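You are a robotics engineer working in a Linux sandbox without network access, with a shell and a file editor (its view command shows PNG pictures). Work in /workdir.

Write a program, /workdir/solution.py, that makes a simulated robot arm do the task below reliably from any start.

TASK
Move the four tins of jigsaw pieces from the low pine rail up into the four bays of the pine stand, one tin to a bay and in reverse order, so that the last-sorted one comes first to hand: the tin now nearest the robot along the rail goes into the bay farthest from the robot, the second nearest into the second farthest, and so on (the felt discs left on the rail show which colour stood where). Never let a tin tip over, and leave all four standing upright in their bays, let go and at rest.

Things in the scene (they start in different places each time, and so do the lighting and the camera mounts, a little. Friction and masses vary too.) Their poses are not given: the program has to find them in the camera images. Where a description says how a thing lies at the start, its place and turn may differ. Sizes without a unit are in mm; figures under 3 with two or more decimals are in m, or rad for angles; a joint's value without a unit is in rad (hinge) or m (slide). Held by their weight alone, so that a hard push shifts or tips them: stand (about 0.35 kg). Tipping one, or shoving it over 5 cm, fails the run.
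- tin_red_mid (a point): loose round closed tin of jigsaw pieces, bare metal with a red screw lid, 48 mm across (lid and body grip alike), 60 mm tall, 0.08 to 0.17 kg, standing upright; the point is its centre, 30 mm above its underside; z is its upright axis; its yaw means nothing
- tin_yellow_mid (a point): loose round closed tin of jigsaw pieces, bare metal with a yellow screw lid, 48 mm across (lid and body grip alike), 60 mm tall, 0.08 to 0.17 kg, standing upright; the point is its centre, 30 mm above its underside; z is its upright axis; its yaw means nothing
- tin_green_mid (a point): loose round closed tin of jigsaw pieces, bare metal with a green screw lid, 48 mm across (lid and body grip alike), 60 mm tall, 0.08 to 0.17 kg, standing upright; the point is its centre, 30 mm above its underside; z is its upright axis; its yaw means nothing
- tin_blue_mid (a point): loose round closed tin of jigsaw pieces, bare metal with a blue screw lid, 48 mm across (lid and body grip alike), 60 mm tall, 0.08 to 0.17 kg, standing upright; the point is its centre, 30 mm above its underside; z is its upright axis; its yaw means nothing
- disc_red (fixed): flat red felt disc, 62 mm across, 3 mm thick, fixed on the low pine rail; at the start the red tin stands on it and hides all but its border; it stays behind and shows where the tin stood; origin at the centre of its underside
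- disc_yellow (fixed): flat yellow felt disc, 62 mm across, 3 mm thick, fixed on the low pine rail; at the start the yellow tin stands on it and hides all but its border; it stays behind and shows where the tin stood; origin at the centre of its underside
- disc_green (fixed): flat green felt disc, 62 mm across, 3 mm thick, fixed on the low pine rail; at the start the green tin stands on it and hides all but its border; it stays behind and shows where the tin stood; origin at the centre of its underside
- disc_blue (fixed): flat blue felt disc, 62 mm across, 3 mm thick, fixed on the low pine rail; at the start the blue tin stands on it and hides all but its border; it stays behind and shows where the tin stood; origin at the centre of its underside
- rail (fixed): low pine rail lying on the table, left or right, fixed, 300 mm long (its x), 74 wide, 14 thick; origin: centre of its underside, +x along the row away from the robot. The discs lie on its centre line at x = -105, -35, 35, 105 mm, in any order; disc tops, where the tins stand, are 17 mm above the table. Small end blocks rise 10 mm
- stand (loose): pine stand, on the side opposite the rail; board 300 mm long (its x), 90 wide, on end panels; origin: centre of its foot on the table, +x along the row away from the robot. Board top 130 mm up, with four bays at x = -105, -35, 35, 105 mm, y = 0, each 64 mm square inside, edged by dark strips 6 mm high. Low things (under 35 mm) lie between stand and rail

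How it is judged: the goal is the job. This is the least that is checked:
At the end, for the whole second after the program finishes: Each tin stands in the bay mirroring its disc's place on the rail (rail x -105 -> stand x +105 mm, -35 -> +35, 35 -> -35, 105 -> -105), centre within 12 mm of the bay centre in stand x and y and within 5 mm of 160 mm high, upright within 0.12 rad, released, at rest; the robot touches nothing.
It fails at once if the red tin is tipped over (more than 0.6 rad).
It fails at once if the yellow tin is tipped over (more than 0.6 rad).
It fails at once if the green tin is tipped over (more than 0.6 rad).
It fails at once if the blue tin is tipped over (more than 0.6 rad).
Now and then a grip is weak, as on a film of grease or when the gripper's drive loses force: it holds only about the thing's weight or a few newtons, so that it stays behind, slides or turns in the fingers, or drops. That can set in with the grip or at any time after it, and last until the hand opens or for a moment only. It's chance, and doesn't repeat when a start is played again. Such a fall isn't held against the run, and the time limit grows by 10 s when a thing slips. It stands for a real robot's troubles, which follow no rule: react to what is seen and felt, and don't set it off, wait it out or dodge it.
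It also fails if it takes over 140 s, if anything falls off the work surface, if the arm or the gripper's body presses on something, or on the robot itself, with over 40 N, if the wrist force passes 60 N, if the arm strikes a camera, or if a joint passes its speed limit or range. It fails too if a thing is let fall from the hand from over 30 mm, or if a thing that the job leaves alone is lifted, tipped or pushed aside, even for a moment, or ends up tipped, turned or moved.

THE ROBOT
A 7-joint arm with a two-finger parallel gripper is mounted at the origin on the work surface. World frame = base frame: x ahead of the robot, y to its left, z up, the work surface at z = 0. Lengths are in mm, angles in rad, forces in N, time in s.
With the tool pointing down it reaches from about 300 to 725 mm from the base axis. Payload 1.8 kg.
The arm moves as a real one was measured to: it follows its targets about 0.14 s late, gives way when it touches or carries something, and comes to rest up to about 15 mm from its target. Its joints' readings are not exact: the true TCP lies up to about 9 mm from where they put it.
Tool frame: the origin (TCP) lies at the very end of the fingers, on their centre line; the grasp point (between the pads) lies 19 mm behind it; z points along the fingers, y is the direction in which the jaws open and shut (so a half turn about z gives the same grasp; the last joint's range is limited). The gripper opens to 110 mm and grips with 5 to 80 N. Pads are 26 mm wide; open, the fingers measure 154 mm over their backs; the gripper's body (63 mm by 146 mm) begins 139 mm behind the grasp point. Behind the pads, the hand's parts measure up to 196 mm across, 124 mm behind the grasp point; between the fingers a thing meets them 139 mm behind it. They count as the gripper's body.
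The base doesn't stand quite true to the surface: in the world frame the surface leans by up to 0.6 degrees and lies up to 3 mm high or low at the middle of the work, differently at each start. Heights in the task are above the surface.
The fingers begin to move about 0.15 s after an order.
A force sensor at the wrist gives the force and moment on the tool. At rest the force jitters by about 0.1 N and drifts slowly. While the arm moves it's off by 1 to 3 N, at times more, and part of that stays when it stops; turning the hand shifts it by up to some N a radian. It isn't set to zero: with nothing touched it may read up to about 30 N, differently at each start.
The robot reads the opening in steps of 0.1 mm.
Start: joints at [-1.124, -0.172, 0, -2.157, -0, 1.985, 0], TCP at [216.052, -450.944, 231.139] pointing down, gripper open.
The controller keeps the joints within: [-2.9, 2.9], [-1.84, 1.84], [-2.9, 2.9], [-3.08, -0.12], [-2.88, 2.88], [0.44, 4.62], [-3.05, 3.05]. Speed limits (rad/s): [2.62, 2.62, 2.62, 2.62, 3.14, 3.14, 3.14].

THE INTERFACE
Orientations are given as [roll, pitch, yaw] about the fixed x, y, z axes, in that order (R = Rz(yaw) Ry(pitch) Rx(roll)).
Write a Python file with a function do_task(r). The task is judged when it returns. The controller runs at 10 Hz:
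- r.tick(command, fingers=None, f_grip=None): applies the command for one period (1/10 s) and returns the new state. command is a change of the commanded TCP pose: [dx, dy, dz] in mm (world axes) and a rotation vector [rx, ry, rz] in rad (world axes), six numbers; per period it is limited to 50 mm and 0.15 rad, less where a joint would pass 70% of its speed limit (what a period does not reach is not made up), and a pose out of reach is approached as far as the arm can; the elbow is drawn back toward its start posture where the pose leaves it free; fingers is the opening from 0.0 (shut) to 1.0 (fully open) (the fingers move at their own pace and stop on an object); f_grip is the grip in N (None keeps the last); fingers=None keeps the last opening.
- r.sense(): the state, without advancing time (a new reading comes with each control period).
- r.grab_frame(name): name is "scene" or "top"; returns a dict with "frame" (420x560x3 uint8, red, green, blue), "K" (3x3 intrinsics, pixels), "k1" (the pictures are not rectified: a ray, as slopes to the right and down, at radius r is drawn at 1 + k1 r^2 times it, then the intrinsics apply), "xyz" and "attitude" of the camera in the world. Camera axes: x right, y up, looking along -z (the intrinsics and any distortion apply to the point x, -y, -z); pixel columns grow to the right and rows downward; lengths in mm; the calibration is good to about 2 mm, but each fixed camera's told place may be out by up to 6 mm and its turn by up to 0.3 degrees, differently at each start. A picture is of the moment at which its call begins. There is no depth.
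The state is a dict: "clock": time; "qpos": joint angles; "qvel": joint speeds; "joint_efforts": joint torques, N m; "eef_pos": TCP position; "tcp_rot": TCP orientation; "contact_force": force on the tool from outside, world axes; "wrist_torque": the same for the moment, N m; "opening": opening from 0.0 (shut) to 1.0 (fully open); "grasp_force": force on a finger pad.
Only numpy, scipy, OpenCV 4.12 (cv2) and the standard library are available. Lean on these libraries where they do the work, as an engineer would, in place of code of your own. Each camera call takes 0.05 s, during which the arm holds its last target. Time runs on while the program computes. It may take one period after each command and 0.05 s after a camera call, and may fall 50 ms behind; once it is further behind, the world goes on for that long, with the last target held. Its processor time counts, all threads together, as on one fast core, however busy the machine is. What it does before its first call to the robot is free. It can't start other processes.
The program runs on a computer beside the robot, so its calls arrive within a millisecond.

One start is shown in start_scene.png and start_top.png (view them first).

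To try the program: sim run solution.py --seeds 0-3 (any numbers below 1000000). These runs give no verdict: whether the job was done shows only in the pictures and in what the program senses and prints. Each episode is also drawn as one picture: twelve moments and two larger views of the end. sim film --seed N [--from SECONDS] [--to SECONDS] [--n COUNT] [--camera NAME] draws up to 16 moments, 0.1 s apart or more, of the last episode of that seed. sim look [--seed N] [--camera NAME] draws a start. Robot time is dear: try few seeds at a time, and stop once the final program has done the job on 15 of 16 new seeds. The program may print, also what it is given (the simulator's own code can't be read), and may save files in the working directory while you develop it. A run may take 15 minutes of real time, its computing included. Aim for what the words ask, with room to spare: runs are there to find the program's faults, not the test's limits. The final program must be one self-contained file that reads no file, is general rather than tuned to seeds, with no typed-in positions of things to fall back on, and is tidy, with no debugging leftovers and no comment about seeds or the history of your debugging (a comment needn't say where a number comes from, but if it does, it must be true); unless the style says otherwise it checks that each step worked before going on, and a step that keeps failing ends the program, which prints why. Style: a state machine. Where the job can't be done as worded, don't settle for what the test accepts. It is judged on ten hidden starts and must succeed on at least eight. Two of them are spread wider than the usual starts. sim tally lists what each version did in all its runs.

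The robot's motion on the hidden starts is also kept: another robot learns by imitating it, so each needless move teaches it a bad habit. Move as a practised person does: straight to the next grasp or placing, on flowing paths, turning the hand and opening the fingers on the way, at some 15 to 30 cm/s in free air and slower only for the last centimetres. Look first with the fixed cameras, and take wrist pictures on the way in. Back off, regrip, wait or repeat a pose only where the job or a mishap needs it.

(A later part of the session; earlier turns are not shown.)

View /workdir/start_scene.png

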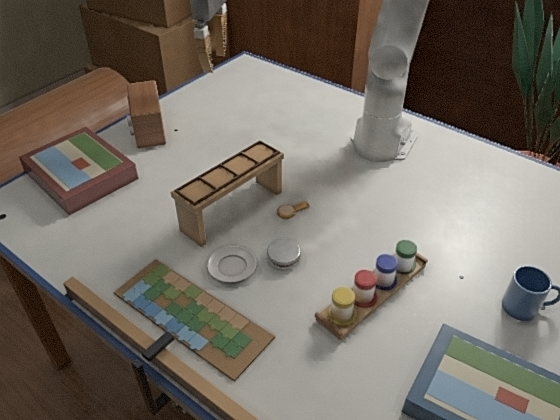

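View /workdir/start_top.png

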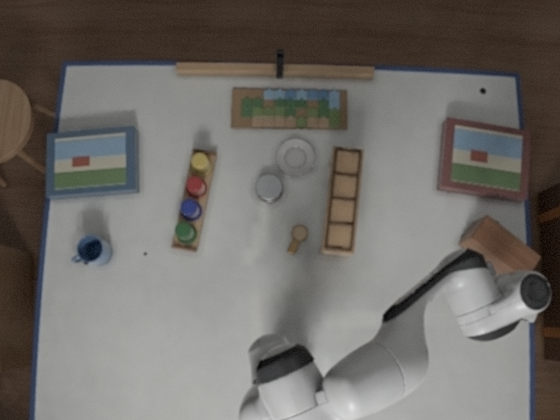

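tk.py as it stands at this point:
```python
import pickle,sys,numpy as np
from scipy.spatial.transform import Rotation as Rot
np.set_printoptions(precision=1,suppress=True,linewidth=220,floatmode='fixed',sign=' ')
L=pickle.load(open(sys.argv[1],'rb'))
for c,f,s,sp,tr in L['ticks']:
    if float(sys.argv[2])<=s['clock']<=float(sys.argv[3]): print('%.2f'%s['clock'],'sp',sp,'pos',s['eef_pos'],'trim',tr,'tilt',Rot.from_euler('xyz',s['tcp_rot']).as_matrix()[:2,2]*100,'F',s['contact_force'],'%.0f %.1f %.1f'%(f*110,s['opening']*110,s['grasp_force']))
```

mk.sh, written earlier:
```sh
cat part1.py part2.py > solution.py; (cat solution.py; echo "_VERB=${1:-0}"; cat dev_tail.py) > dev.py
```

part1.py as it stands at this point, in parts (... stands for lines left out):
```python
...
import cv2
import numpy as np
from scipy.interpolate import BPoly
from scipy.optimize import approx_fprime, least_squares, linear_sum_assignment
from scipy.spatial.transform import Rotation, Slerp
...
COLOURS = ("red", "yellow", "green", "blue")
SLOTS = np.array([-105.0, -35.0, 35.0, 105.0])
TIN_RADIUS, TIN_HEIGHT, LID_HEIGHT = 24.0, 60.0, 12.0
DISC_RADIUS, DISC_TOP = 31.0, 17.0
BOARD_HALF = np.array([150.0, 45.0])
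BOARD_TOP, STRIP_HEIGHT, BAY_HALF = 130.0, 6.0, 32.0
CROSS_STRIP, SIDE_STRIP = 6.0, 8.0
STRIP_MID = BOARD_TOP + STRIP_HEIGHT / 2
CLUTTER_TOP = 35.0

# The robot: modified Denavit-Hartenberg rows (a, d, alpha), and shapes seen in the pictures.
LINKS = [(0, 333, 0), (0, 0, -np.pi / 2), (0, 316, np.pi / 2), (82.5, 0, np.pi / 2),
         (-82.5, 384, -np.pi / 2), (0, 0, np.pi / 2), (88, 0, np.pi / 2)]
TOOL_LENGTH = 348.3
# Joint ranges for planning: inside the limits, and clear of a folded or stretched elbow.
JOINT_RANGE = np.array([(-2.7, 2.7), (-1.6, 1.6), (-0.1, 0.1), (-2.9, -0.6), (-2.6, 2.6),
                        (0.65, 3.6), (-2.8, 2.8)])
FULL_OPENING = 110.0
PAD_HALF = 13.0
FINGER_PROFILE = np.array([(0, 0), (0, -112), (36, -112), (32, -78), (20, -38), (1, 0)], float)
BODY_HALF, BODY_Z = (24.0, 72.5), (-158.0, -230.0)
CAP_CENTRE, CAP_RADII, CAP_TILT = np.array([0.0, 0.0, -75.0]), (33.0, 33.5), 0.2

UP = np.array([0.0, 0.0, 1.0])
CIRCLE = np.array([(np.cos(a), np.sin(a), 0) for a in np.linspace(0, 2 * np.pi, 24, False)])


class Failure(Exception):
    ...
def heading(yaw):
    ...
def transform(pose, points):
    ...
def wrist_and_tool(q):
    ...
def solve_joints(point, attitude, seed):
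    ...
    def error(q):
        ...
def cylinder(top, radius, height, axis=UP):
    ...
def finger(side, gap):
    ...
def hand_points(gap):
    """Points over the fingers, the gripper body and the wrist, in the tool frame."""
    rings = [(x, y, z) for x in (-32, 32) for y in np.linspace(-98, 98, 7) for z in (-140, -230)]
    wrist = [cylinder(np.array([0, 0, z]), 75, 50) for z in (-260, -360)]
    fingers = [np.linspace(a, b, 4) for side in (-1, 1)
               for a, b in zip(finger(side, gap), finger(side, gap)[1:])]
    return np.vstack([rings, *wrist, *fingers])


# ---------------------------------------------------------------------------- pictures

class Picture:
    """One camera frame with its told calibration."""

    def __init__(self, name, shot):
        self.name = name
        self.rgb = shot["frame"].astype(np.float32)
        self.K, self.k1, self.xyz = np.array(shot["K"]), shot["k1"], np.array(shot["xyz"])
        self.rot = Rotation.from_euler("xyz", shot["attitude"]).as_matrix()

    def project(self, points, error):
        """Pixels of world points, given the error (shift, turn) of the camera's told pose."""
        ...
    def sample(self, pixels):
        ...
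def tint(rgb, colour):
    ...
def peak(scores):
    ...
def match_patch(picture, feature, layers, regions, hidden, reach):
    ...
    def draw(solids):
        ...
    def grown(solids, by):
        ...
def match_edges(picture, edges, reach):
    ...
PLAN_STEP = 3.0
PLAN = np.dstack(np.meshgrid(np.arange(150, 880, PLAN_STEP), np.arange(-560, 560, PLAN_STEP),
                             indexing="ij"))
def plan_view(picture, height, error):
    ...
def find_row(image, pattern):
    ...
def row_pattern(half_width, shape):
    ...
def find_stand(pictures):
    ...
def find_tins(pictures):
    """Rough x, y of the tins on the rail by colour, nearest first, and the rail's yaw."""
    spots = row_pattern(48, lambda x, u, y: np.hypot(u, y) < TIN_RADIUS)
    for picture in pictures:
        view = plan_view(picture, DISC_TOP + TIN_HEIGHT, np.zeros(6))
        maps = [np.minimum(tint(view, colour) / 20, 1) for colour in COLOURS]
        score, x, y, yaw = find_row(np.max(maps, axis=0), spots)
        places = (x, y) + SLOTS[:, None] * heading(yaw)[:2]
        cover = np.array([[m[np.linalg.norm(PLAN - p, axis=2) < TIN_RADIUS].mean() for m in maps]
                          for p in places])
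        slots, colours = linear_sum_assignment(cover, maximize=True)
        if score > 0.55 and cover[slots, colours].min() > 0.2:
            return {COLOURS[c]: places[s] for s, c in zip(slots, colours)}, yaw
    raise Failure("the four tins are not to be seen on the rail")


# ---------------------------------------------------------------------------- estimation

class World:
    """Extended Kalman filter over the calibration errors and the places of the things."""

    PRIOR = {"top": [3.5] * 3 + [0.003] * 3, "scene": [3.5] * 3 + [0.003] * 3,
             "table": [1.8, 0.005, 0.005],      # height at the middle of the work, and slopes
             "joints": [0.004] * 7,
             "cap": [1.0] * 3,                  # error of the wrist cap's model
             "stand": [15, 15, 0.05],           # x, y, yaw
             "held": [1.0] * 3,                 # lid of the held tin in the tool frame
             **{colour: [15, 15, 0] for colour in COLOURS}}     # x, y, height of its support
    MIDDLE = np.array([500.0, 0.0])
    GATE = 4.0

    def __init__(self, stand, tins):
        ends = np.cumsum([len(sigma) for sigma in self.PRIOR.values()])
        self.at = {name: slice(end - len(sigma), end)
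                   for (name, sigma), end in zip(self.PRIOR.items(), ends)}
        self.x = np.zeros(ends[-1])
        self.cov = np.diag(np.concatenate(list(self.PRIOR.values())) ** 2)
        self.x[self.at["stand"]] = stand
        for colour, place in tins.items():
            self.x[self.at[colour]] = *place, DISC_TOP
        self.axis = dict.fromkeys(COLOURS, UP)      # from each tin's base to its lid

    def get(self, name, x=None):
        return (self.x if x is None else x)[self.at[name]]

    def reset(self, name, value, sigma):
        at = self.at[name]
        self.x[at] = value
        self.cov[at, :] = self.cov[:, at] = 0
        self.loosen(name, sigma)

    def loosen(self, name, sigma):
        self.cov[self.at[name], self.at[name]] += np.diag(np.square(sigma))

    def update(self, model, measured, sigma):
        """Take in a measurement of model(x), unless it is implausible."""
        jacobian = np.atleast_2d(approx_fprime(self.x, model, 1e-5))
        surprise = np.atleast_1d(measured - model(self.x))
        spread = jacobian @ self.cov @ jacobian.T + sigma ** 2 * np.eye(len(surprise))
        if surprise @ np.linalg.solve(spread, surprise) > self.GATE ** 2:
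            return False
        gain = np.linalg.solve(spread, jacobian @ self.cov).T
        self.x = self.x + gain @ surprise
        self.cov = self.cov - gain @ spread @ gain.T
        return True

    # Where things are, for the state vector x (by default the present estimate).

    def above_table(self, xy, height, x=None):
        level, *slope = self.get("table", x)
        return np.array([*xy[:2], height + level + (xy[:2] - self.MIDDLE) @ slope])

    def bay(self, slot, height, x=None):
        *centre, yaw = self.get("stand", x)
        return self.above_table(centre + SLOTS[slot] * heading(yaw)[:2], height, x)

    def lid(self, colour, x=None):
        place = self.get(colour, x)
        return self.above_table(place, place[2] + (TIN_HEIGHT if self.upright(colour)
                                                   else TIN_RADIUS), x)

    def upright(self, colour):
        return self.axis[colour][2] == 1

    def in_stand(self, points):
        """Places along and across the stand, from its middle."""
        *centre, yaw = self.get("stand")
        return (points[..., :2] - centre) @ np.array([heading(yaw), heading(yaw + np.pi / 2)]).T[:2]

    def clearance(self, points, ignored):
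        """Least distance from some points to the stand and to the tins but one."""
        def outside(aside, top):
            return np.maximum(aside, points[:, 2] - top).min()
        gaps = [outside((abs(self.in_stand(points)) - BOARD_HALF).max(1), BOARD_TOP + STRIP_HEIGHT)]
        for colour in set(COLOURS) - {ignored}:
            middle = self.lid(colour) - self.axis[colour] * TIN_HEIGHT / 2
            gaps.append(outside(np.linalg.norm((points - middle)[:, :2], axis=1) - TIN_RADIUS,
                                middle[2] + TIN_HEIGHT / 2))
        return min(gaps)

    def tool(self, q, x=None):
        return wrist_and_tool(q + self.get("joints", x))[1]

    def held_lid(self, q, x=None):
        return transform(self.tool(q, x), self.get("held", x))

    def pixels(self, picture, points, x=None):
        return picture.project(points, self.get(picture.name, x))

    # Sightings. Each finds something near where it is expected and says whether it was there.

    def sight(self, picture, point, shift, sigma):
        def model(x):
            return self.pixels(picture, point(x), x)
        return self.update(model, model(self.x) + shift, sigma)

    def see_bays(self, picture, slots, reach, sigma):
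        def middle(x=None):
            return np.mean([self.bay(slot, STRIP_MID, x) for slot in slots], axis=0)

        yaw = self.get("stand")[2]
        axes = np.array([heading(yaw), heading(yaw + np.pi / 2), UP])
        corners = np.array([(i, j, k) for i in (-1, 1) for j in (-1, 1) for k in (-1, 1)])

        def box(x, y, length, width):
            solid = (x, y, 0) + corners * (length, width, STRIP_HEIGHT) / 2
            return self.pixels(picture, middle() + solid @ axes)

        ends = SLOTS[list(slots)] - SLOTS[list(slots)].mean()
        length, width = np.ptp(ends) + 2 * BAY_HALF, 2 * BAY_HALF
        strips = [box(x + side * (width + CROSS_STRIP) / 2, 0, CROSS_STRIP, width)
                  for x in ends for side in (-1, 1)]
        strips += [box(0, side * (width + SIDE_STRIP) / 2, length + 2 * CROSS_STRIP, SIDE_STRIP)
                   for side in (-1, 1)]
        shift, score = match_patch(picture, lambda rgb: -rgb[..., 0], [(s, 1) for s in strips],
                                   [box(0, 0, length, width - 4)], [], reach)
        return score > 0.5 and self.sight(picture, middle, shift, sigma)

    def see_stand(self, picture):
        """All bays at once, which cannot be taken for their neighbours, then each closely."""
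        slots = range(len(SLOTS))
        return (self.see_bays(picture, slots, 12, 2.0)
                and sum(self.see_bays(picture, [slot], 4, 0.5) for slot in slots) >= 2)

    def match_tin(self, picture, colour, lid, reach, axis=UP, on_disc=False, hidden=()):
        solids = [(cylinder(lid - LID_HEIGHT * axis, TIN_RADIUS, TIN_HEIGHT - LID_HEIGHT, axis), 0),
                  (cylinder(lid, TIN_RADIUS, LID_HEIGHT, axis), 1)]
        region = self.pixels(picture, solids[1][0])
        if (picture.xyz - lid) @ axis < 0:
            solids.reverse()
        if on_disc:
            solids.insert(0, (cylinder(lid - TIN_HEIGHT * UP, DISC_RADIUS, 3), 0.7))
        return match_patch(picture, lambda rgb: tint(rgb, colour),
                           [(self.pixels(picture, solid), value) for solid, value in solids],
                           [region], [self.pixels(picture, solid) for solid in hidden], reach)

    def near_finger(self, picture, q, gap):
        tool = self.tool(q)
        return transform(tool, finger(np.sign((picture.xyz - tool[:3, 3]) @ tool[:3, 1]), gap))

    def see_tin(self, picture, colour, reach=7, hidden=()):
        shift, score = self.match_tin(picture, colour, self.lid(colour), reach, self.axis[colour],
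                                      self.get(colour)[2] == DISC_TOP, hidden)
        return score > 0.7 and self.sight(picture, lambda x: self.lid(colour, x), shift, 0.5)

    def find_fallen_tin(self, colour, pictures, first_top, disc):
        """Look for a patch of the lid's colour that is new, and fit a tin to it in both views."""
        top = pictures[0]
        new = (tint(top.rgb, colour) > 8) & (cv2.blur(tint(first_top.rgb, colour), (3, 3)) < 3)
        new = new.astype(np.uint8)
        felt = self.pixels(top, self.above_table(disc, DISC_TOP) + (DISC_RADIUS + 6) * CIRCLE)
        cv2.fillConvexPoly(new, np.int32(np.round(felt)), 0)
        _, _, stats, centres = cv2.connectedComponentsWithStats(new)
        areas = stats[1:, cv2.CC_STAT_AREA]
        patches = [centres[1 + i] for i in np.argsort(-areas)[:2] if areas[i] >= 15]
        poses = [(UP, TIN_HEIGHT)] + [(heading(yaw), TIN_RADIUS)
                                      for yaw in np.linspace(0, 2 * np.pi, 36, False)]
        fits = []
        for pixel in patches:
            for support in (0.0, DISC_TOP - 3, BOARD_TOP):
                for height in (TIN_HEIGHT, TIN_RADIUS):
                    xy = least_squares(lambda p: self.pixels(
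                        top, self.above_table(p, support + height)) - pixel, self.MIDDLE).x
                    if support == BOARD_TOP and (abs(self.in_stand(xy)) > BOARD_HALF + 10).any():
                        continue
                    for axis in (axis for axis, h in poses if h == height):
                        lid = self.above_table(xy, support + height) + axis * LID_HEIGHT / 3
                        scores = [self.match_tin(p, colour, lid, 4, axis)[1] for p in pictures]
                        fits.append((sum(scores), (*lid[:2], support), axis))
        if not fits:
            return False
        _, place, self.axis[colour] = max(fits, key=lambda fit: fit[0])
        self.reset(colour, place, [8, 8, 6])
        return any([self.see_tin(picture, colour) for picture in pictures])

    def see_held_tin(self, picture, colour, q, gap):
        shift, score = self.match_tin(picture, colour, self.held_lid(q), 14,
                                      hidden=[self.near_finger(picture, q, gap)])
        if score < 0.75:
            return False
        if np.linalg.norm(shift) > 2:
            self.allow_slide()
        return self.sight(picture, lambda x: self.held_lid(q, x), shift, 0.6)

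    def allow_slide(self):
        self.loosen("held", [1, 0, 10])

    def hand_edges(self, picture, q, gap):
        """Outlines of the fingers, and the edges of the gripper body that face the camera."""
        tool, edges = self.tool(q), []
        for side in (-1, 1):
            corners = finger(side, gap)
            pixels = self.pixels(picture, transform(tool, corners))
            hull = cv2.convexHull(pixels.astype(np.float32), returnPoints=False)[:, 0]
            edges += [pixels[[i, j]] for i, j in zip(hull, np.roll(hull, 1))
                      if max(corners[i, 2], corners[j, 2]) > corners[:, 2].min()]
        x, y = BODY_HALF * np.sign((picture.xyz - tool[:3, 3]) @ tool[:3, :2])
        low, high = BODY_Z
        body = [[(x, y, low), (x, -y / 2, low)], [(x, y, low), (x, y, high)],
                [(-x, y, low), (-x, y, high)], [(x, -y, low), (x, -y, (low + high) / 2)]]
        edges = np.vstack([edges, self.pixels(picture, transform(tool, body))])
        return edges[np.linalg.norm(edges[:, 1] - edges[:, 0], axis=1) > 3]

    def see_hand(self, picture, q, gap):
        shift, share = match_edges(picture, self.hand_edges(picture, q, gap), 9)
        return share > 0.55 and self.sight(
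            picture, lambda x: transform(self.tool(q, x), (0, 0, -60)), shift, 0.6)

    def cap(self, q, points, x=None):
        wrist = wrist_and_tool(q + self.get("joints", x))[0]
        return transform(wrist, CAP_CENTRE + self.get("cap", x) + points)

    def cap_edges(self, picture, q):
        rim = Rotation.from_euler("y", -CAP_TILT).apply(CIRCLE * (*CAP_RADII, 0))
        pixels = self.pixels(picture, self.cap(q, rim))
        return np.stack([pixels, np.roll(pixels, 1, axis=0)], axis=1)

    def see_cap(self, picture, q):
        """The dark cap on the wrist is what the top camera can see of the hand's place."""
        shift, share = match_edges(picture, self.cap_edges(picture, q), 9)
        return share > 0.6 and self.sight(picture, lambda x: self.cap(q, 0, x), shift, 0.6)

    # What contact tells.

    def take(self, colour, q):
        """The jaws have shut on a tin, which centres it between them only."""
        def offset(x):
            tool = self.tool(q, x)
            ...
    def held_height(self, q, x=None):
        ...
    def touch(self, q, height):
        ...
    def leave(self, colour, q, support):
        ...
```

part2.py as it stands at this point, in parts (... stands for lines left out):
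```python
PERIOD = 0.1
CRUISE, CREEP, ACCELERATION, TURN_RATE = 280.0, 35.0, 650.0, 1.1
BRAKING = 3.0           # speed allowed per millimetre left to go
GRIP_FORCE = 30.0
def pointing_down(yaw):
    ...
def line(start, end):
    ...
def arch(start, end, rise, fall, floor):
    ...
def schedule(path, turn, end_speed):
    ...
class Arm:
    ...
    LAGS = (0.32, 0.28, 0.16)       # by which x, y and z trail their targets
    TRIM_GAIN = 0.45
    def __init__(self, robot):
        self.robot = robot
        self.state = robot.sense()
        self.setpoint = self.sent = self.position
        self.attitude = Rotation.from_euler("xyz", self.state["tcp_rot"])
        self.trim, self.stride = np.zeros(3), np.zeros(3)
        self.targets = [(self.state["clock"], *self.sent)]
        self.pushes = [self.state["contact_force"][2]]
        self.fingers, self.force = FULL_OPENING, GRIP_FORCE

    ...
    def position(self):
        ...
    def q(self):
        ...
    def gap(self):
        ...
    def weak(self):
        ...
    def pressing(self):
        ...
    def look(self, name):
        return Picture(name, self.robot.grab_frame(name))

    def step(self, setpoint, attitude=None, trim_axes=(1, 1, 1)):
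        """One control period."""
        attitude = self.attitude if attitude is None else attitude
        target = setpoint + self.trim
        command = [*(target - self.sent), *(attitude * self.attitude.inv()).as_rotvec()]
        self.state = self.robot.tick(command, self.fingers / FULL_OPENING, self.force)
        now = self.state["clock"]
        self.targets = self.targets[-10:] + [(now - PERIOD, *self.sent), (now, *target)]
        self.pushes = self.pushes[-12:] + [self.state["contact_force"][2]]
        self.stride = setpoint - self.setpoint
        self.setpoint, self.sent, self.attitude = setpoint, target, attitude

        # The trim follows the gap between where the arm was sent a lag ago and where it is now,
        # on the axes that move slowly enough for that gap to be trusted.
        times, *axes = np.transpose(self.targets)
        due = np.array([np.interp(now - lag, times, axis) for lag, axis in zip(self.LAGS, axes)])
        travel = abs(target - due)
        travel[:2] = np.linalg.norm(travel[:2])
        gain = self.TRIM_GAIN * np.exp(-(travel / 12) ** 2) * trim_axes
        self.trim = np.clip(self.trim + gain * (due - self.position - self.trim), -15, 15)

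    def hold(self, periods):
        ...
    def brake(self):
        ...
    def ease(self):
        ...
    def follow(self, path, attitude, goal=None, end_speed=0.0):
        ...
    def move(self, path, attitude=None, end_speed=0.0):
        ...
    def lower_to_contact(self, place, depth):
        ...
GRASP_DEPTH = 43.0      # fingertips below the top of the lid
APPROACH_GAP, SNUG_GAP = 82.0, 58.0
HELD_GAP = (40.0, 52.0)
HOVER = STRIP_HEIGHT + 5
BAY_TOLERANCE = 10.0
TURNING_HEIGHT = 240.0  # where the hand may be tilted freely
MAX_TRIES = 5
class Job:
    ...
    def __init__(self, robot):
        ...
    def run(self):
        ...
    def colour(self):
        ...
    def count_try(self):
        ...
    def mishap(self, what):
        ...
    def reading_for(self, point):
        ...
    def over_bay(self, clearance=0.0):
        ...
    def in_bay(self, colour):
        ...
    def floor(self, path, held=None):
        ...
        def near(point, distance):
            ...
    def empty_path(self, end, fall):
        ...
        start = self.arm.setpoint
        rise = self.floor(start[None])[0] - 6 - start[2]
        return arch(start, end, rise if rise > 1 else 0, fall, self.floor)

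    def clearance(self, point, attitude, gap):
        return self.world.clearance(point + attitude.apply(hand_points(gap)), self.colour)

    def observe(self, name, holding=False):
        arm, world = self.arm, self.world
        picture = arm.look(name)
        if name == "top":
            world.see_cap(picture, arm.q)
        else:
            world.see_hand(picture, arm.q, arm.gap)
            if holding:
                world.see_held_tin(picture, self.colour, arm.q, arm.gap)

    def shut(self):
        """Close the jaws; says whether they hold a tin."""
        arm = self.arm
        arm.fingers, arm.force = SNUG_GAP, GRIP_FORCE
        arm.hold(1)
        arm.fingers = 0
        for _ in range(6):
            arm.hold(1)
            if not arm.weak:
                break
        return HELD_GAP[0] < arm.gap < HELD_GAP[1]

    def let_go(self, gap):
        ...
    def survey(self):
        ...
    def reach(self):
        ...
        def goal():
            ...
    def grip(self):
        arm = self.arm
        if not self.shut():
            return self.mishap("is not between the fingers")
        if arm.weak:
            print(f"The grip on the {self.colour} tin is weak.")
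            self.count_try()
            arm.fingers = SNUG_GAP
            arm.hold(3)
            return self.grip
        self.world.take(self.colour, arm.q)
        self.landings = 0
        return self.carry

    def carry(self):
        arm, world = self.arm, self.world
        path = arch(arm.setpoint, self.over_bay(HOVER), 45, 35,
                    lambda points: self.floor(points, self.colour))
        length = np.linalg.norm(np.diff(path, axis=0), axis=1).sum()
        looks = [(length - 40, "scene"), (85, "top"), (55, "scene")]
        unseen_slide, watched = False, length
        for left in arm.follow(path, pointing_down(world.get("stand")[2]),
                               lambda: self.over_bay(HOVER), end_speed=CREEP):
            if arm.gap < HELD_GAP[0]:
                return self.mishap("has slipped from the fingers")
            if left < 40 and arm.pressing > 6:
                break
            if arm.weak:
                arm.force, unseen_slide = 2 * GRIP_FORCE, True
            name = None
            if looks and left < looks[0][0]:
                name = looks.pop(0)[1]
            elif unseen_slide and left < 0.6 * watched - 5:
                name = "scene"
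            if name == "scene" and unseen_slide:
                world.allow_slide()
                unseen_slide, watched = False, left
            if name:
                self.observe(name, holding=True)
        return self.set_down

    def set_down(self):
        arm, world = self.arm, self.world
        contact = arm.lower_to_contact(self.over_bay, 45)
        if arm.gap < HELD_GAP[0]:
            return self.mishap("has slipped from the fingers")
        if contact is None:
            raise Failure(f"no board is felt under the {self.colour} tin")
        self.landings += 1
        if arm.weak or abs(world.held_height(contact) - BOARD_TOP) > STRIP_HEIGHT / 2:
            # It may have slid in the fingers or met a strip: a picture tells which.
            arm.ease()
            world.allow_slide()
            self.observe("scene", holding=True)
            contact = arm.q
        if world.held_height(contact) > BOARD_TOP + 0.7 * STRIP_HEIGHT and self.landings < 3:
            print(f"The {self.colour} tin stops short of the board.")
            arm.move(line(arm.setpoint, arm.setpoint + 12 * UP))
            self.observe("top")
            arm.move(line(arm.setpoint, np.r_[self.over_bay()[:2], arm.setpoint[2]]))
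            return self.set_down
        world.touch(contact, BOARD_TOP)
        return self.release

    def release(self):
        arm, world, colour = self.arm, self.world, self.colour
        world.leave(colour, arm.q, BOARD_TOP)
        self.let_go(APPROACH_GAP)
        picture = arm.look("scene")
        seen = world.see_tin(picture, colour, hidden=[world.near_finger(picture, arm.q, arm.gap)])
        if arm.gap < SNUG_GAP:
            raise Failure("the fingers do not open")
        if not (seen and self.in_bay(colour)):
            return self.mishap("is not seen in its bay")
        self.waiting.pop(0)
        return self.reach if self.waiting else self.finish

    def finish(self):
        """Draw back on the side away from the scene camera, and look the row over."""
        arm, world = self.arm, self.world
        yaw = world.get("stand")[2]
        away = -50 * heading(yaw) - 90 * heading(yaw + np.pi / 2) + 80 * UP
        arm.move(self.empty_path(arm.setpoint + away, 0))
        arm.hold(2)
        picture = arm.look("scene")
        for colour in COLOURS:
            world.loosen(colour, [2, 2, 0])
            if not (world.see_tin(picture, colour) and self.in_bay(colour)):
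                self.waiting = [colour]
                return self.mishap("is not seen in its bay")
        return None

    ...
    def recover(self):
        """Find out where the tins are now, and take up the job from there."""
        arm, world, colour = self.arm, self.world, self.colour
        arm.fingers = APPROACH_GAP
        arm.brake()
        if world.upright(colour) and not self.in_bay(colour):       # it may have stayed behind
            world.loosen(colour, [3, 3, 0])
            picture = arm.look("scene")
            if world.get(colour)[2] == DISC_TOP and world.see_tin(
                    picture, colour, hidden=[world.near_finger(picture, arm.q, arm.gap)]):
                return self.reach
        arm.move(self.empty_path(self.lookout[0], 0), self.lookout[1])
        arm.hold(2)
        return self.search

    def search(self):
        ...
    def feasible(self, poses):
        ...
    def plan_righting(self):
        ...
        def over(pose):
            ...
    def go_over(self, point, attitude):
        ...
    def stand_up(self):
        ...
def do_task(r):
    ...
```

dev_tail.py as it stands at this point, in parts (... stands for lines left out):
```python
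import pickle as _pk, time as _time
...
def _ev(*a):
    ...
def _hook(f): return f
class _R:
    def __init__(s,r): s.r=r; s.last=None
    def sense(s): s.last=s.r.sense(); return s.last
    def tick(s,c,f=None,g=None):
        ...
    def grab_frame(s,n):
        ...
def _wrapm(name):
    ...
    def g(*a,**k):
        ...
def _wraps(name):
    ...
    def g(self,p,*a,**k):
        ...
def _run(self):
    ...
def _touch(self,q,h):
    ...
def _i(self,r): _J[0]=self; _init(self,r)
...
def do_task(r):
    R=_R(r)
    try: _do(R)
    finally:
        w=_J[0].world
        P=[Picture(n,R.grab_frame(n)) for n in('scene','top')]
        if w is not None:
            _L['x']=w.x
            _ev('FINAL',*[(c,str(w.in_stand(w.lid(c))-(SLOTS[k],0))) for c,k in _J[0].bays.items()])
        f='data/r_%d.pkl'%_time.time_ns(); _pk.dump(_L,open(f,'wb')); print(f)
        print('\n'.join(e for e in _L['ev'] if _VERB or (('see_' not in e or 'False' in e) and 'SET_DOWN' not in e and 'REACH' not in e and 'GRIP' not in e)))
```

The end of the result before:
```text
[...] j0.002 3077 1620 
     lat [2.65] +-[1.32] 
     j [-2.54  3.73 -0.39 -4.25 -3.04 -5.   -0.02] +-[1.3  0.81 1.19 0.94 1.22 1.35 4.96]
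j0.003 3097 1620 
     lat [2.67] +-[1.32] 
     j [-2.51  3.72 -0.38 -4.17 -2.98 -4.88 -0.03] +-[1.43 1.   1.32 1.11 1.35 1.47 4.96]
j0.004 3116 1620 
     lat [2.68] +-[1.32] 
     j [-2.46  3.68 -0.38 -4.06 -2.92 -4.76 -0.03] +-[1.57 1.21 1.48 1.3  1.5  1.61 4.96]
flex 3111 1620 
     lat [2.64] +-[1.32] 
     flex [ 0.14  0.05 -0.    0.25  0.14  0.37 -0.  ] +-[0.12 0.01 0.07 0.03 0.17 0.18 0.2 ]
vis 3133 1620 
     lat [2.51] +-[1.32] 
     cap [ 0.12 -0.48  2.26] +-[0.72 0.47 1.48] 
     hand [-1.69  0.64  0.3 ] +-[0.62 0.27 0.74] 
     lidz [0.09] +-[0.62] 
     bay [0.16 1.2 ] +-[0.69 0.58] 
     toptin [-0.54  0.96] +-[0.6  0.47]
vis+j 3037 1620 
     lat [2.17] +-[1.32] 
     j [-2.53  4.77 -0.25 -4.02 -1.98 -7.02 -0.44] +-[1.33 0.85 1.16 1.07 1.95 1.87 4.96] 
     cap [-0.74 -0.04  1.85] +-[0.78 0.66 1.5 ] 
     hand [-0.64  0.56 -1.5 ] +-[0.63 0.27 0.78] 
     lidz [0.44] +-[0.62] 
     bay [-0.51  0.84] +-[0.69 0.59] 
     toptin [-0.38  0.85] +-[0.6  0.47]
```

```bash
cd /workdir; cat > ed.py <<'E'
class F:
    def __init__(s,f): s.f=f; s.s=open(f).read()
    def rep(s,a,b,n=1):
        assert s.s.count(a)>=1 and (n==0 or s.s.count(a)==n),(a,s.s.count(a)); s.s=s.s.replace(a,b)
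    def between(s,a,b,new):
        i=s.s.index(a); j=s.s.index(b,i) if b else len(s.s); s.s=s.s[:i]+new+s.s[j:]
    def save(s): open(s.f,'w').write(s.s)
E
python3 - <<'E'
from ed import F
f=F('part1.py')
f.rep('''    """One camera frame with its told calibration."""

    def __init__(self, name, shot):
        self.name = name
''','''    """One camera frame with its told calibration, and the arm's readings at that moment."""

    def __init__(self, name, shot, state):
        self.name = name
        self.q, self.q_speed = np.array(state["qpos"]), np.array(state["qvel"])
        self.gap = state["opening"] * FULL_OPENING
''')
f.rep("TOOL_LENGTH = 348.3\n","TOOL_LENGTH = 348.3\nJOINT_OFFSETS = np.array([-2.5, 4.0, -0.3, -4.0, -2.5, -5.0, 0.0]) / 1000   # camera calibration\n".replace("   # camera calibration","   # true less read"))
f.rep('''"joints": [0.004] * 7,''','''"joints": [0.003] * 7,             # offsets of the readings
             "delay": [0.006],                  # of the pictures behind the readings''')
f.rep('''        self.x[self.at["stand"]] = stand\n''','''        self.x[self.at["joints"]] = JOINT_OFFSETS\n        self.x[self.at["stand"]] = stand\n''')
f.rep('''    def pixels(self''','''    def q_in(self, picture, x=None):
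        return picture.q - self.get("delay", x) * picture.q_speed

    def pixels(self''')
f.between("    def near_finger","    def see_tin",'''    def near_finger(self, picture):
        tool = self.tool(picture.q)
        side = np.sign((picture.xyz - tool[:3, 3]) @ tool[:3, 1])
        return transform(tool, finger(side, picture.gap))

''')
f.rep("def see_tin(self, picture, colour, reach=7, hidden=()):","def see_tin(self, picture, colour, between_fingers=False):\n        hidden = [self.near_finger(picture)] if between_fingers else []")
f.rep("self.lid(colour), reach, self.axis","self.lid(colour), 7, self.axis")
f.between("    def see_held_tin","        if score < 0.75",'''    def see_held_tin(self, picture, colour):
        def lid(x=None):
            return self.held_lid(self.q_in(picture, x), x)

        shift, score = self.match_tin(picture, colour, lid(), 14, hidden=[self.near_finger(picture)])
''')
f.rep("lambda x: self.held_lid(q, x), shift","lid, shift")
f.rep("def hand_edges(self, picture, q, gap)","def hand_edges(self, picture)")
f.rep("tool, edges = self.tool(q), []","tool, edges = self.tool(self.q_in(picture)), []")
f.rep("corners = finger(side, gap)","corners = finger(side, picture.gap)")
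f.between("    def see_hand","    # What contact",'''    def see_hand(self, picture):
        def finger_middle(x):
            return transform(self.tool(self.q_in(picture, x), x), (0, 0, -60))

        shift, share = match_edges(picture, self.hand_edges(picture), 9)
        return share > 0.55 and self.sight(picture, finger_middle, shift, 0.6)

    def see_cap(self, picture):
        """The dark cap on the wrist is what the top camera can see of the hand's place."""
        def cap(x=None, points=0):
            wrist = wrist_and_tool(self.q_in(picture, x) + self.get("joints", x))[0]
            return transform(wrist, CAP_CENTRE + self.get("cap", x) + points)

        rim = Rotation.from_euler("y", -CAP_TILT).apply(CIRCLE * (*CAP_RADII, 0))
        pixels = self.pixels(picture, cap(points=rim))
        shift, share = match_edges(picture, np.stack([pixels, np.roll(pixels, 1, 0)], axis=1), 9)
        return share > 0.6 and self.sight(picture, cap, shift, 0.5)

''')
f.rep("[0.0, 0.0, -75.0]","[-0.5, 0.0, -73.5]")
f.save()
f=F('part2.py')
f.rep("self.robot.grab_frame(name))","self.robot.grab_frame(name), self.state)")
f.rep("self.fingers, self.force = FULL_OPENING, GRIP_FORCE","self.fingers = FULL_OPENING")
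f.rep("self.force)","GRIP_FORCE)")
f.rep("arm.fingers, arm.force = SNUG_GAP, GRIP_FORCE","arm.fingers = SNUG_GAP")
f.between("    def observe(","    def shut(",'''    def observe(self, name, holding=False):
        picture = self.arm.look(name)
        if name == "top":
            self.world.see_cap(picture)
        else:
            self.world.see_hand(picture)
            if holding:
                self.world.see_held_tin(picture, self.colour)

''')
f.between("        unseen_slide, watched = False, length","        return self.set_down",'''        sliding = False
        for left in arm.follow(path, pointing_down(world.get("stand")[2]),
                               lambda: self.over_bay(HOVER), end_speed=CREEP):
            if arm.gap < HELD_GAP[0]:
                return self.mishap("has slipped from the fingers")
            if left < 40 and arm.pressing > 6:
                break
            if arm.weak and not sliding:        # watch how low the tin comes to hang
                sliding = True
                looks = sorted(looks + [(150, "scene"), (20, "scene")], reverse=True)
            if looks and left < looks[0][0]:
                if sliding:
                    world.allow_slide()
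                self.observe(looks.pop(0)[1], holding=True)
''')
f.rep('''        picture = arm.look("scene")
        seen = world.see_tin(picture, colour, hidden=[world.near_finger(picture, arm.q, arm.gap)])
''','''        seen = world.see_tin(arm.look("scene"), colour, between_fingers=True)
''')
f.between("        if world.upright(colour) and not self.in_bay(colour):","        arm.move(self.empty_path(self.lookout",'''        if world.get(colour)[2] == DISC_TOP:        # it may have stayed behind
            world.loosen(colour, [3, 3, 0])
            if world.see_tin(arm.look("scene"), colour, between_fingers=True):
                return self.reach
''')
f.save()
f=F('dev_tail.py')
f.rep("[Picture(n,R.grab_frame(n)) for","[R.grab_frame(n) for")
f.save()
E
sh mk.sh
cat > droptail.py <<'E'

_dropped=[0]
def _hook(f):
    j=_J[0];a=j.arm
    if f==0 and j.waiting and _COND(j,a) and _dropped[0]==0: _dropped[0]=1;_ev('TEST DROP',a.position)
    if 0<_dropped[0]<=2 and f==0: _dropped[0]+=1; return .55
    return f
E
(cat dev.py droptail.py; echo '_COND=lambda j,a: a.gap<50 and abs(a.position[1]-j.discs[j.colour][1])>70') > drop.py; sim run drop.py --seeds 16-17
```

```text
seed 16: ran (59.72 s, 0.87 s of it while the program computed)
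  peaks (forces smoothed over 0.04 s; joint_speed as a share of its limit): {'wrist_N': 6.89, 'joint_speed': 0.58}
  printed:
    The red tin has slipped from the fingers.
    All four tins stand in their bays.
    data/r_1799214330158553316.pkl
      0.00 SURVEY [] 
      3.45 CARRY ['red'] held [  1.5   0.  -42. ] gap 45.6 F 29.9
      4.60 TEST DROP [ 513.  -266.2  140.8]
      5.10 RECOVER ['red'] 
      5.60     see_tin scene ['red'] False [0. 0.] 0.00 
      8.65 SEARCH ['red'] 
      8.65     see_tin scene ['red'] False [-1.7 -5.9] 0.00 
      8.65 STAND_UP ['red'] [383.9 -55.7   2.7][-5.   8.7  0. ]
     26.62 RECOVER ['red'] 
     29.02 CARRY ['red'] held [ -2.    0.  -39.9] gap 44.9 F 30.0
     32.87 TOUCH 131.1 130.0 True
     32.87 RELEASE ['red'] off [-0.2  1.3  0.2]
     36.77 CARRY ['yellow'] held [  0.8   0.  -43.9] gap 45.0 F 30.0
     40.52 TOUCH 130.9 130.0 True
     40.52 RELEASE ['yellow'] off [0.6 1.3 0.3]
     44.42 CARRY ['blue'] held [  0.1   0.  -43.7] gap 44.9 F 30.0
     48.27 TOUCH 129.5 130.0 True
     48.27 RELEASE ['blue'] off [ 0.7  0.3 -0.1]
     52.27 CARRY ['green'] held [ -0.5   0.  -42.7] gap 44.9 F 30.0
     56.32 TOUCH 129.9 130.0 True
     56.32 RELEASE ['green'] off [ 0.7  0.1 -0.1]
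     56.62 FINISH [] 
     58.27 FINAL ('red', '[0.2 1. ]') ('yellow', '[1.7 1.6]') ('blue', '[2.  0.1]') ('green', '[ 0.9 -0.3]')
seed 17: ran (24.59 s, 1.24 s of it while the program computed)
  peaks (forces smoothed over 0.04 s; joint_speed as a share of its limit): {'wrist_N': 3.14, 'joint_speed': 0.7}
  printed:
    The blue tin has slipped from the fingers.
    Stopped: no rail is felt under the blue tin
    data/r_1799214308661413210.pkl
      0.00 SURVEY [] 
      4.64 CARRY ['blue'] held [ -0.7   0.  -43.6] gap 45.5 F 29.9
      5.79 TEST DROP [606.6 114.7 141.5]
      6.29 RECOVER ['blue'] 
      6.79     see_tin scene ['blue'] False [0. 0.] 0.00 
      9.74 SEARCH ['blue'] 
      9.74     see_tin scene ['blue'] False [0. 0.] 0.00 
      9.74     see_tin scene ['blue'] False [0. 0.] 0.00 
      9.74 STAND_UP ['blue'] [591.1 -82.2   0. ][-9.8  1.7  0. ]
     23.19 FINAL ('blue', '[212.6 131.3]') ('green', '[130.2 412.8]') ('yellow', '[ -8.7 423.4]') ('red', '[-148.8  430.2]')
seed 16 drawn, picture: /workdir/pics/film_26_16.png
seed 17 drawn, picture: /workdir/pics/film_26_17.png
2 run
```

```bash
cd /workdir; sim film --seed 16 --from 8 --to 28 --n 16; sim film --seed 17 --from 5.5 --to 24 --n 16; python3 tk.py data/r_1799214308661413210.pkl 9.7 24 | awk 'NR%2'
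```

```text
picture: /workdir/pics/part_0_16.png
picture: /workdir/pics/part_1_17.png
9.74 sp [ 216.0 -450.9  231.3] pos [ 212.9 -444.9  230.8] trim [-1.2  2.4  2.9] tilt [-0.1 -1.3] F [ 5.9  0.9 -1.8] 82 82.0 0.0
11.09 sp [ 218.4 -448.8  231.3] pos [ 215.6 -443.8  231.6] trim [-0.3 -0.1  2.8] tilt [-0.4 -1.4] F [ 5.9  1.4 -2.2] 82 82.0 0.0
11.29 sp [ 237.3 -432.2  231.7] pos [ 231.1 -434.9  232.4] trim [-0.4 -0.9  2.5] tilt [-0.2 -1.1] F [ 5.9 -0.1 -2.7] 82 82.0 0.0
11.49 sp [ 273.6 -400.2  232.5] pos [ 265.7 -412.7  233.1] trim [-0.4 -0.9  1.9] tilt [-0.2 -1.0] F [ 4.3  0.3  0.3] 82 82.0 0.0
11.69 sp [ 313.6 -365.0  233.3] pos [ 311.6 -381.7  230.5] trim [-0.4 -0.9  2.2] tilt [ 2.4 -2.6] F [ 6.0 -1.0 -2.7] 82 82.0 0.0
11.89 sp [ 353.5 -329.9  234.2] pos [ 356.6 -347.1  231.4] trim [-0.4 -0.9  4.1] tilt [10.0 -7.1] F [ 8.5  0.5 -1.9] 82 82.0 0.0
12.09 sp [ 393.4 -294.7  235.0] pos [ 397.0 -310.3  235.9] trim [-0.4 -0.9  4.5] tilt [ 21.5 -11.3] F [ 8.8 -2.4 -1.6] 82 82.0 0.0
12.29 sp [ 433.3 -259.6  235.9] pos [ 434.5 -273.4  237.3] trim [-0.4 -0.9  3.3] tilt [ 33.9 -13.6] F [ 6.6  3.0 -2.8] 82 82.0 0.0
12.49 sp [ 473.2 -224.4  236.7] pos [ 471.5 -235.8  235.6] trim [-0.4 -0.9  3.0] tilt [ 44.6 -13.5] F [ 4.0  0.4 -1.5] 82 82.0 0.0
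12.69 sp [ 513.1 -189.3  237.6] pos [ 504.7 -197.3  238.8] trim [-0.4 -0.9  3.6] tilt [ 52.3 -11.8] F [ 6.2  1.1 -1.1] 82 82.0 0.0
12.89 sp [ 553.0 -154.1  238.4] pos [ 534.9 -161.4  241.8] trim [-0.4 -0.9  1.3] tilt [ 55.8 -10.6] F [ 5.7  0.8 -1.7] 82 82.0 0.0
13.09 sp [ 588.9 -122.5  239.2] pos [ 569.0 -124.8  240.4] trim [-0.4 -0.9  0.2] tilt [56.4 -9.6] F [ 6.4  0.7 -1.0] 82 82.0 0.0
13.29 sp [ 610.0 -104.0  239.6] pos [596.8 -97.8 237.7] trim [-0.4 -0.9  0.2] tilt [56.2 -8.6] F [ 6.2  1.6 -2.0] 82 82.0 0.0
13.49 sp [621.7 -93.7 239.9] pos [611.8 -88.1 236.8] trim [-0.4 -0.9  1.9] tilt [56.0 -8.6] F [ 5.9  0.7 -1.5] 82 82.0 0.0
13.69 sp [627.4 -88.6 240.0] pos [619.5 -85.2 238.9] trim [-0.6 -2.3  3.0] tilt [56.3 -8.8] F [ 6.3  0.7 -1.4] 82 82.0 0.0
13.89 sp [627.6 -88.6 228.1] pos [621.7 -85.8 234.3] trim [ 1.5 -4.9  3.3] tilt [56.2 -8.9] F [ 5.0  1.0 -2.0] 82 82.0 0.0
14.09 sp [628.2 -88.7 192.4] pos [627.6 -89.1 210.4] trim [ 2.5 -4.5  3.2] tilt [56.5 -9.6] F [ 6.6  0.4 -1.1] 82 82.0 0.0
14.29 sp [629.0 -88.7 139.5] pos [628.7 -92.8 159.7] trim [ 0.8 -3.2  3.2] tilt [ 56.2 -10.9] F [ 5.3  2.8 -3.0] 82 82.0 0.0
14.49 sp [629.9 -88.7  87.3] pos [626.2 -91.1 119.3] trim [ 2.1 -1.9  3.2] tilt [ 56.2 -10.3] F [ 6.3  0.6 -2.9] 82 82.0 0.0
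14.69 sp [630.4 -88.7  52.4] pos [625.4 -92.2  95.4] trim [ 3.8 -1.1  3.2] tilt [56.6 -9.6] F [ 4.6  0.4 -2.0] 82 82.0 0.0
14.89 sp [630.7 -88.8  32.7] pos [628.1 -90.8  72.6] trim [ 5.1  0.6 -0.3] tilt [56.2 -9.4] F [ 6.1  0.7 -2.7] 82 82.0 0.0
15.09 sp [630.9 -88.8  21.6] pos [632.9 -85.2  54.5] trim [ 4.6 -0.4 -7.2] tilt [56.1 -9.5] F [ 6.3  0.2 -1.8] 82 82.0 0.0
15.29 sp [631.0 -88.8  19.0] pos [637.6 -87.7  43.3] trim [  3.6  -1.8 -11.9] tilt [ 56.3 -10.1] F [ 5.2  0.4 -2.6] 58 82.0 0.0
15.49 sp [631.0 -88.8  19.0] pos [641.6 -91.5  41.7] trim [  3.6  -1.8 -11.9] tilt [ 56.7 -11.0] F [ 6.2  2.0 -1.5] 0 50.8 0.8
15.69 sp [631.0 -88.8  19.0] pos [645.7 -90.6  41.9] trim [  3.6  -1.8 -11.9] tilt [ 57.1 -11.0] F [ 4.9  0.5 -0.0] 0 44.9 30.0
15.89 sp [631.0 -88.8  30.9] pos [645.2 -91.8  42.6] trim [ -6.2  -0.4 -15.0] tilt [ 57.2 -11.2] F [ 6.5  1.1 -4.4] 0 44.9 30.0
16.09 sp [631.0 -88.8  66.7] pos [639.2 -90.7  57.3] trim [ -7.1   0.2 -15.0] tilt [ 55.8 -11.5] F [ 5.6  0.4 -7.0] 0 44.9 30.0
16.29 sp [631.0 -88.8 119.5] pos [643.8 -90.8 107.1] trim [-11.2   0.5 -15.0] tilt [ 55.8 -10.9] F [ 5.0 -0.8 -5.3] 0 44.9 30.0
16.49 sp [631.0 -88.8 171.8] pos [640.3 -92.3 173.3] trim [-15.0   2.1 -15.0] tilt [ 56.5 -10.9] F [ 7.9 -1.0 -3.9] 0 44.9 30.0
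16.69 sp [631.0 -88.8 206.7] pos [630.6 -87.3 219.1] trim [-15.0   2.3 -15.0] tilt [ 56.9 -10.6] F [ 5.1  2.3 -1.0] 0 44.9 30.0
16.89 sp [631.0 -88.8 226.3] pos [624.2 -86.0 237.5] trim [-12.8   0.4 -15.0] tilt [ 56.8 -10.3] F [ 5.8  1.3 -3.2] 0 44.9 30.0
17.09 sp [631.0 -88.8 237.4] pos [624.7 -87.1 245.0] trim [ -9.6   0.1 -15.0] tilt [ 56.6 -10.2] F [ 5.9  1.0 -3.4] 0 44.9 30.0
17.29 sp [630.9 -85.7 240.0] pos [627.4 -85.5 249.9] trim [ -8.8  -0.6 -15.0] tilt [ 56.7 -10.2] F [ 6.1  0.1 -3.0] 0 44.9 30.0
17.49 sp [630.5 -69.0 240.0] pos [628.5 -72.2 249.8] trim [ -8.5  -1.4 -15.0] tilt [56.7 -9.6] F [ 5.9  1.0 -3.1] 0 44.9 30.0
17.69 sp [630.1 -51.8 240.0] pos [628.2 -52.1 247.7] trim [ -8.5  -1.7 -15.0] tilt [56.0 -8.6] F [ 4.9  0.9 -3.0] 0 44.9 30.0
17.89 sp [629.7 -34.7 240.0] pos [622.8 -37.8 246.4] trim [ -8.4  -1.9 -15.0] tilt [52.1 -8.3] F [ 5.9  1.4 -3.5] 0 44.9 30.0
18.09 sp [629.3 -17.5 240.0] pos [614.6 -27.4 252.4] trim [ -8.2  -2.1 -15.0] tilt [45.1 -6.2] F [ 6.0  0.8 -2.9] 0 44.9 30.0
18.29 sp [628.9  -0.4 240.0] pos [609.0 -12.3 257.8] trim [ -7.9  -2.2 -15.0] tilt [35.2 -0.9] F [ 5.4  0.1 -2.4] 0 44.9 30.0
18.49 sp [ 628.5   16.7  240.0] pos [ 607.5    7.8  258.7] trim [ -7.6  -2.3 -15.0] tilt [ 22.9   7.5] F [ 5.2  1.2 -2.2] 0 44.9 30.0
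18.69 sp [ 628.1   33.9  240.0] pos [ 608.1   27.7  257.9] trim [ -7.2  -2.4 -15.0] tilt [  9.7  18.1] F [ 5.4 -0.1 -0.7] 0 44.9 30.0
18.89 sp [ 627.7   51.0  240.0] pos [ 610.0   45.8  256.6] trim [ -6.9  -2.6 -15.0] tilt [-2.9 30.1] F [ 6.1  1.4 -3.2] 0 44.9 30.0
19.09 sp [ 627.3   68.2  240.0] pos [ 612.7   61.6  254.3] trim [ -6.6  -2.7 -15.0] tilt [-13.2  42.4] F [ 6.6  0.4 -4.2] 0 44.9 30.0
19.29 sp [ 626.9   85.3  240.0] pos [ 616.0   76.9  250.8] trim [ -6.4  -2.9 -15.0] tilt [-20.6  53.7] F [ 5.4  0.8 -2.1] 0 44.9 30.0
19.49 sp [ 626.5  102.5  240.0] pos [ 619.3   93.5  247.1] trim [ -6.2  -3.0 -15.0] tilt [-25.0  63.1] F [ 6.3  1.1 -3.2] 0 44.9 30.0
19.69 sp [ 626.1  119.6  240.0] pos [ 622.0  109.6  244.6] trim [ -6.1  -3.1 -15.0] tilt [-27.1  69.8] F [ 7.0  0.7 -2.9] 0 44.9 30.0
19.89 sp [ 625.7  136.7  240.0] pos [ 622.8  125.7  244.3] trim [ -6.0  -3.2 -15.0] tilt [-28.1  73.4] F [ 6.5  0.0 -4.7] 0 44.9 30.0
20.09 sp [ 625.3  153.9  240.0] pos [ 622.8  142.3  248.2] trim [ -6.0  -3.3 -15.0] tilt [-28.9  74.2] F [ 6.1  0.8 -3.4] 0 44.9 30.0
20.29 sp [ 624.9  171.0  240.0] pos [ 626.1  159.9  251.7] trim [ -5.9  -3.3 -15.0] tilt [-28.7  74.8] F [ 7.2  1.2 -1.8] 0 44.9 30.0
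20.49 sp [ 624.5  187.9  240.0] pos [ 627.8  176.3  251.5] trim [ -5.9  -3.4 -15.0] tilt [-28.6  75.4] F [ 5.8  0.4 -3.2] 0 44.9 30.0
20.69 sp [ 624.2  199.4  240.0] pos [ 628.3  189.6  250.9] trim [ -6.2  -3.6 -15.0] tilt [-28.7  75.8] F [ 6.3  1.5 -2.9] 0 44.9 30.0
20.89 sp [ 624.2  202.1  236.9] pos [ 628.5  195.7  249.1] trim [ -7.8  -3.0 -15.0] tilt [-28.6  76.0] F [ 6.0  0.3 -1.8] 0 44.9 30.0
21.09 sp [ 624.7  202.1  212.1] pos [ 629.1  198.2  233.4] trim [ -9.7  -0.1 -15.0] tilt [-27.9  76.3] F [ 7.4  0.3 -2.0] 0 44.9 30.0
21.29 sp [ 625.7  202.2  163.6] pos [ 626.4  199.8  194.1] trim [-10.8   0.0 -15.0] tilt [-27.3  76.2] F [ 5.3  0.4 -1.8] 0 44.9 30.0
21.49 sp [ 626.7  202.3  113.6] pos [ 623.4  200.0  140.3] trim [-10.0   1.3 -15.0] tilt [-27.5  76.3] F [ 5.7  1.1 -4.1] 0 44.9 30.0
21.69 sp [ 627.3  202.3   83.6] pos [ 622.5  201.6  101.2] trim [ -8.4   1.7 -15.0] tilt [-27.8  76.6] F [ 6.4  0.9 -4.6] 0 44.9 30.0
21.89 sp [ 627.6  202.3   66.9] pos [ 621.9  202.8   82.8] trim [ -6.6   1.5 -15.0] tilt [-27.9  76.5] F [ 5.9  2.0 -3.4] 0 44.9 30.0
22.09 sp [ 627.8  202.4   57.6] pos [ 622.4  202.8   75.3] trim [ -4.4   1.3 -15.0] tilt [-28.0  76.2] F [ 5.9  1.3 -2.5] 0 44.9 30.0
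22.29 sp [ 628.9  201.7   50.6] pos [ 624.8  202.2   69.6] trim [ -3.3   1.2 -15.0] tilt [-27.9  76.0] F [ 5.9  1.2 -2.4] 0 44.9 30.0
22.49 sp [ 628.9  201.7   43.6] pos [ 626.2  202.3   61.9] trim [ -2.4   1.1 -15.0] tilt [-28.0  75.9] F [ 6.3  0.8 -2.2] 0 44.9 30.0
22.69 sp [ 629.0  201.7   36.6] pos [ 627.0  202.5   54.2] trim [ -1.5   0.7 -15.0] tilt [-28.1  75.7] F [ 6.4  0.8 -2.6] 0 44.9 30.0
22.89 sp [ 629.0  201.7   29.6] pos [ 627.9  202.4   46.8] trim [ -1.2   0.5 -15.0] tilt [-28.1  75.6] F [ 5.5  0.7 -2.8] 0 44.9 30.0
23.09 sp [ 629.0  201.7   22.6] pos [ 628.2  202.3   39.6] trim [ -0.9   0.2 -15.0] tilt [-28.2  75.5] F [ 5.5  1.2 -3.0] 0 44.9 30.0
```

View /workdir/pics/part_0_16.png

View /workdir/pics/part_1_17.png

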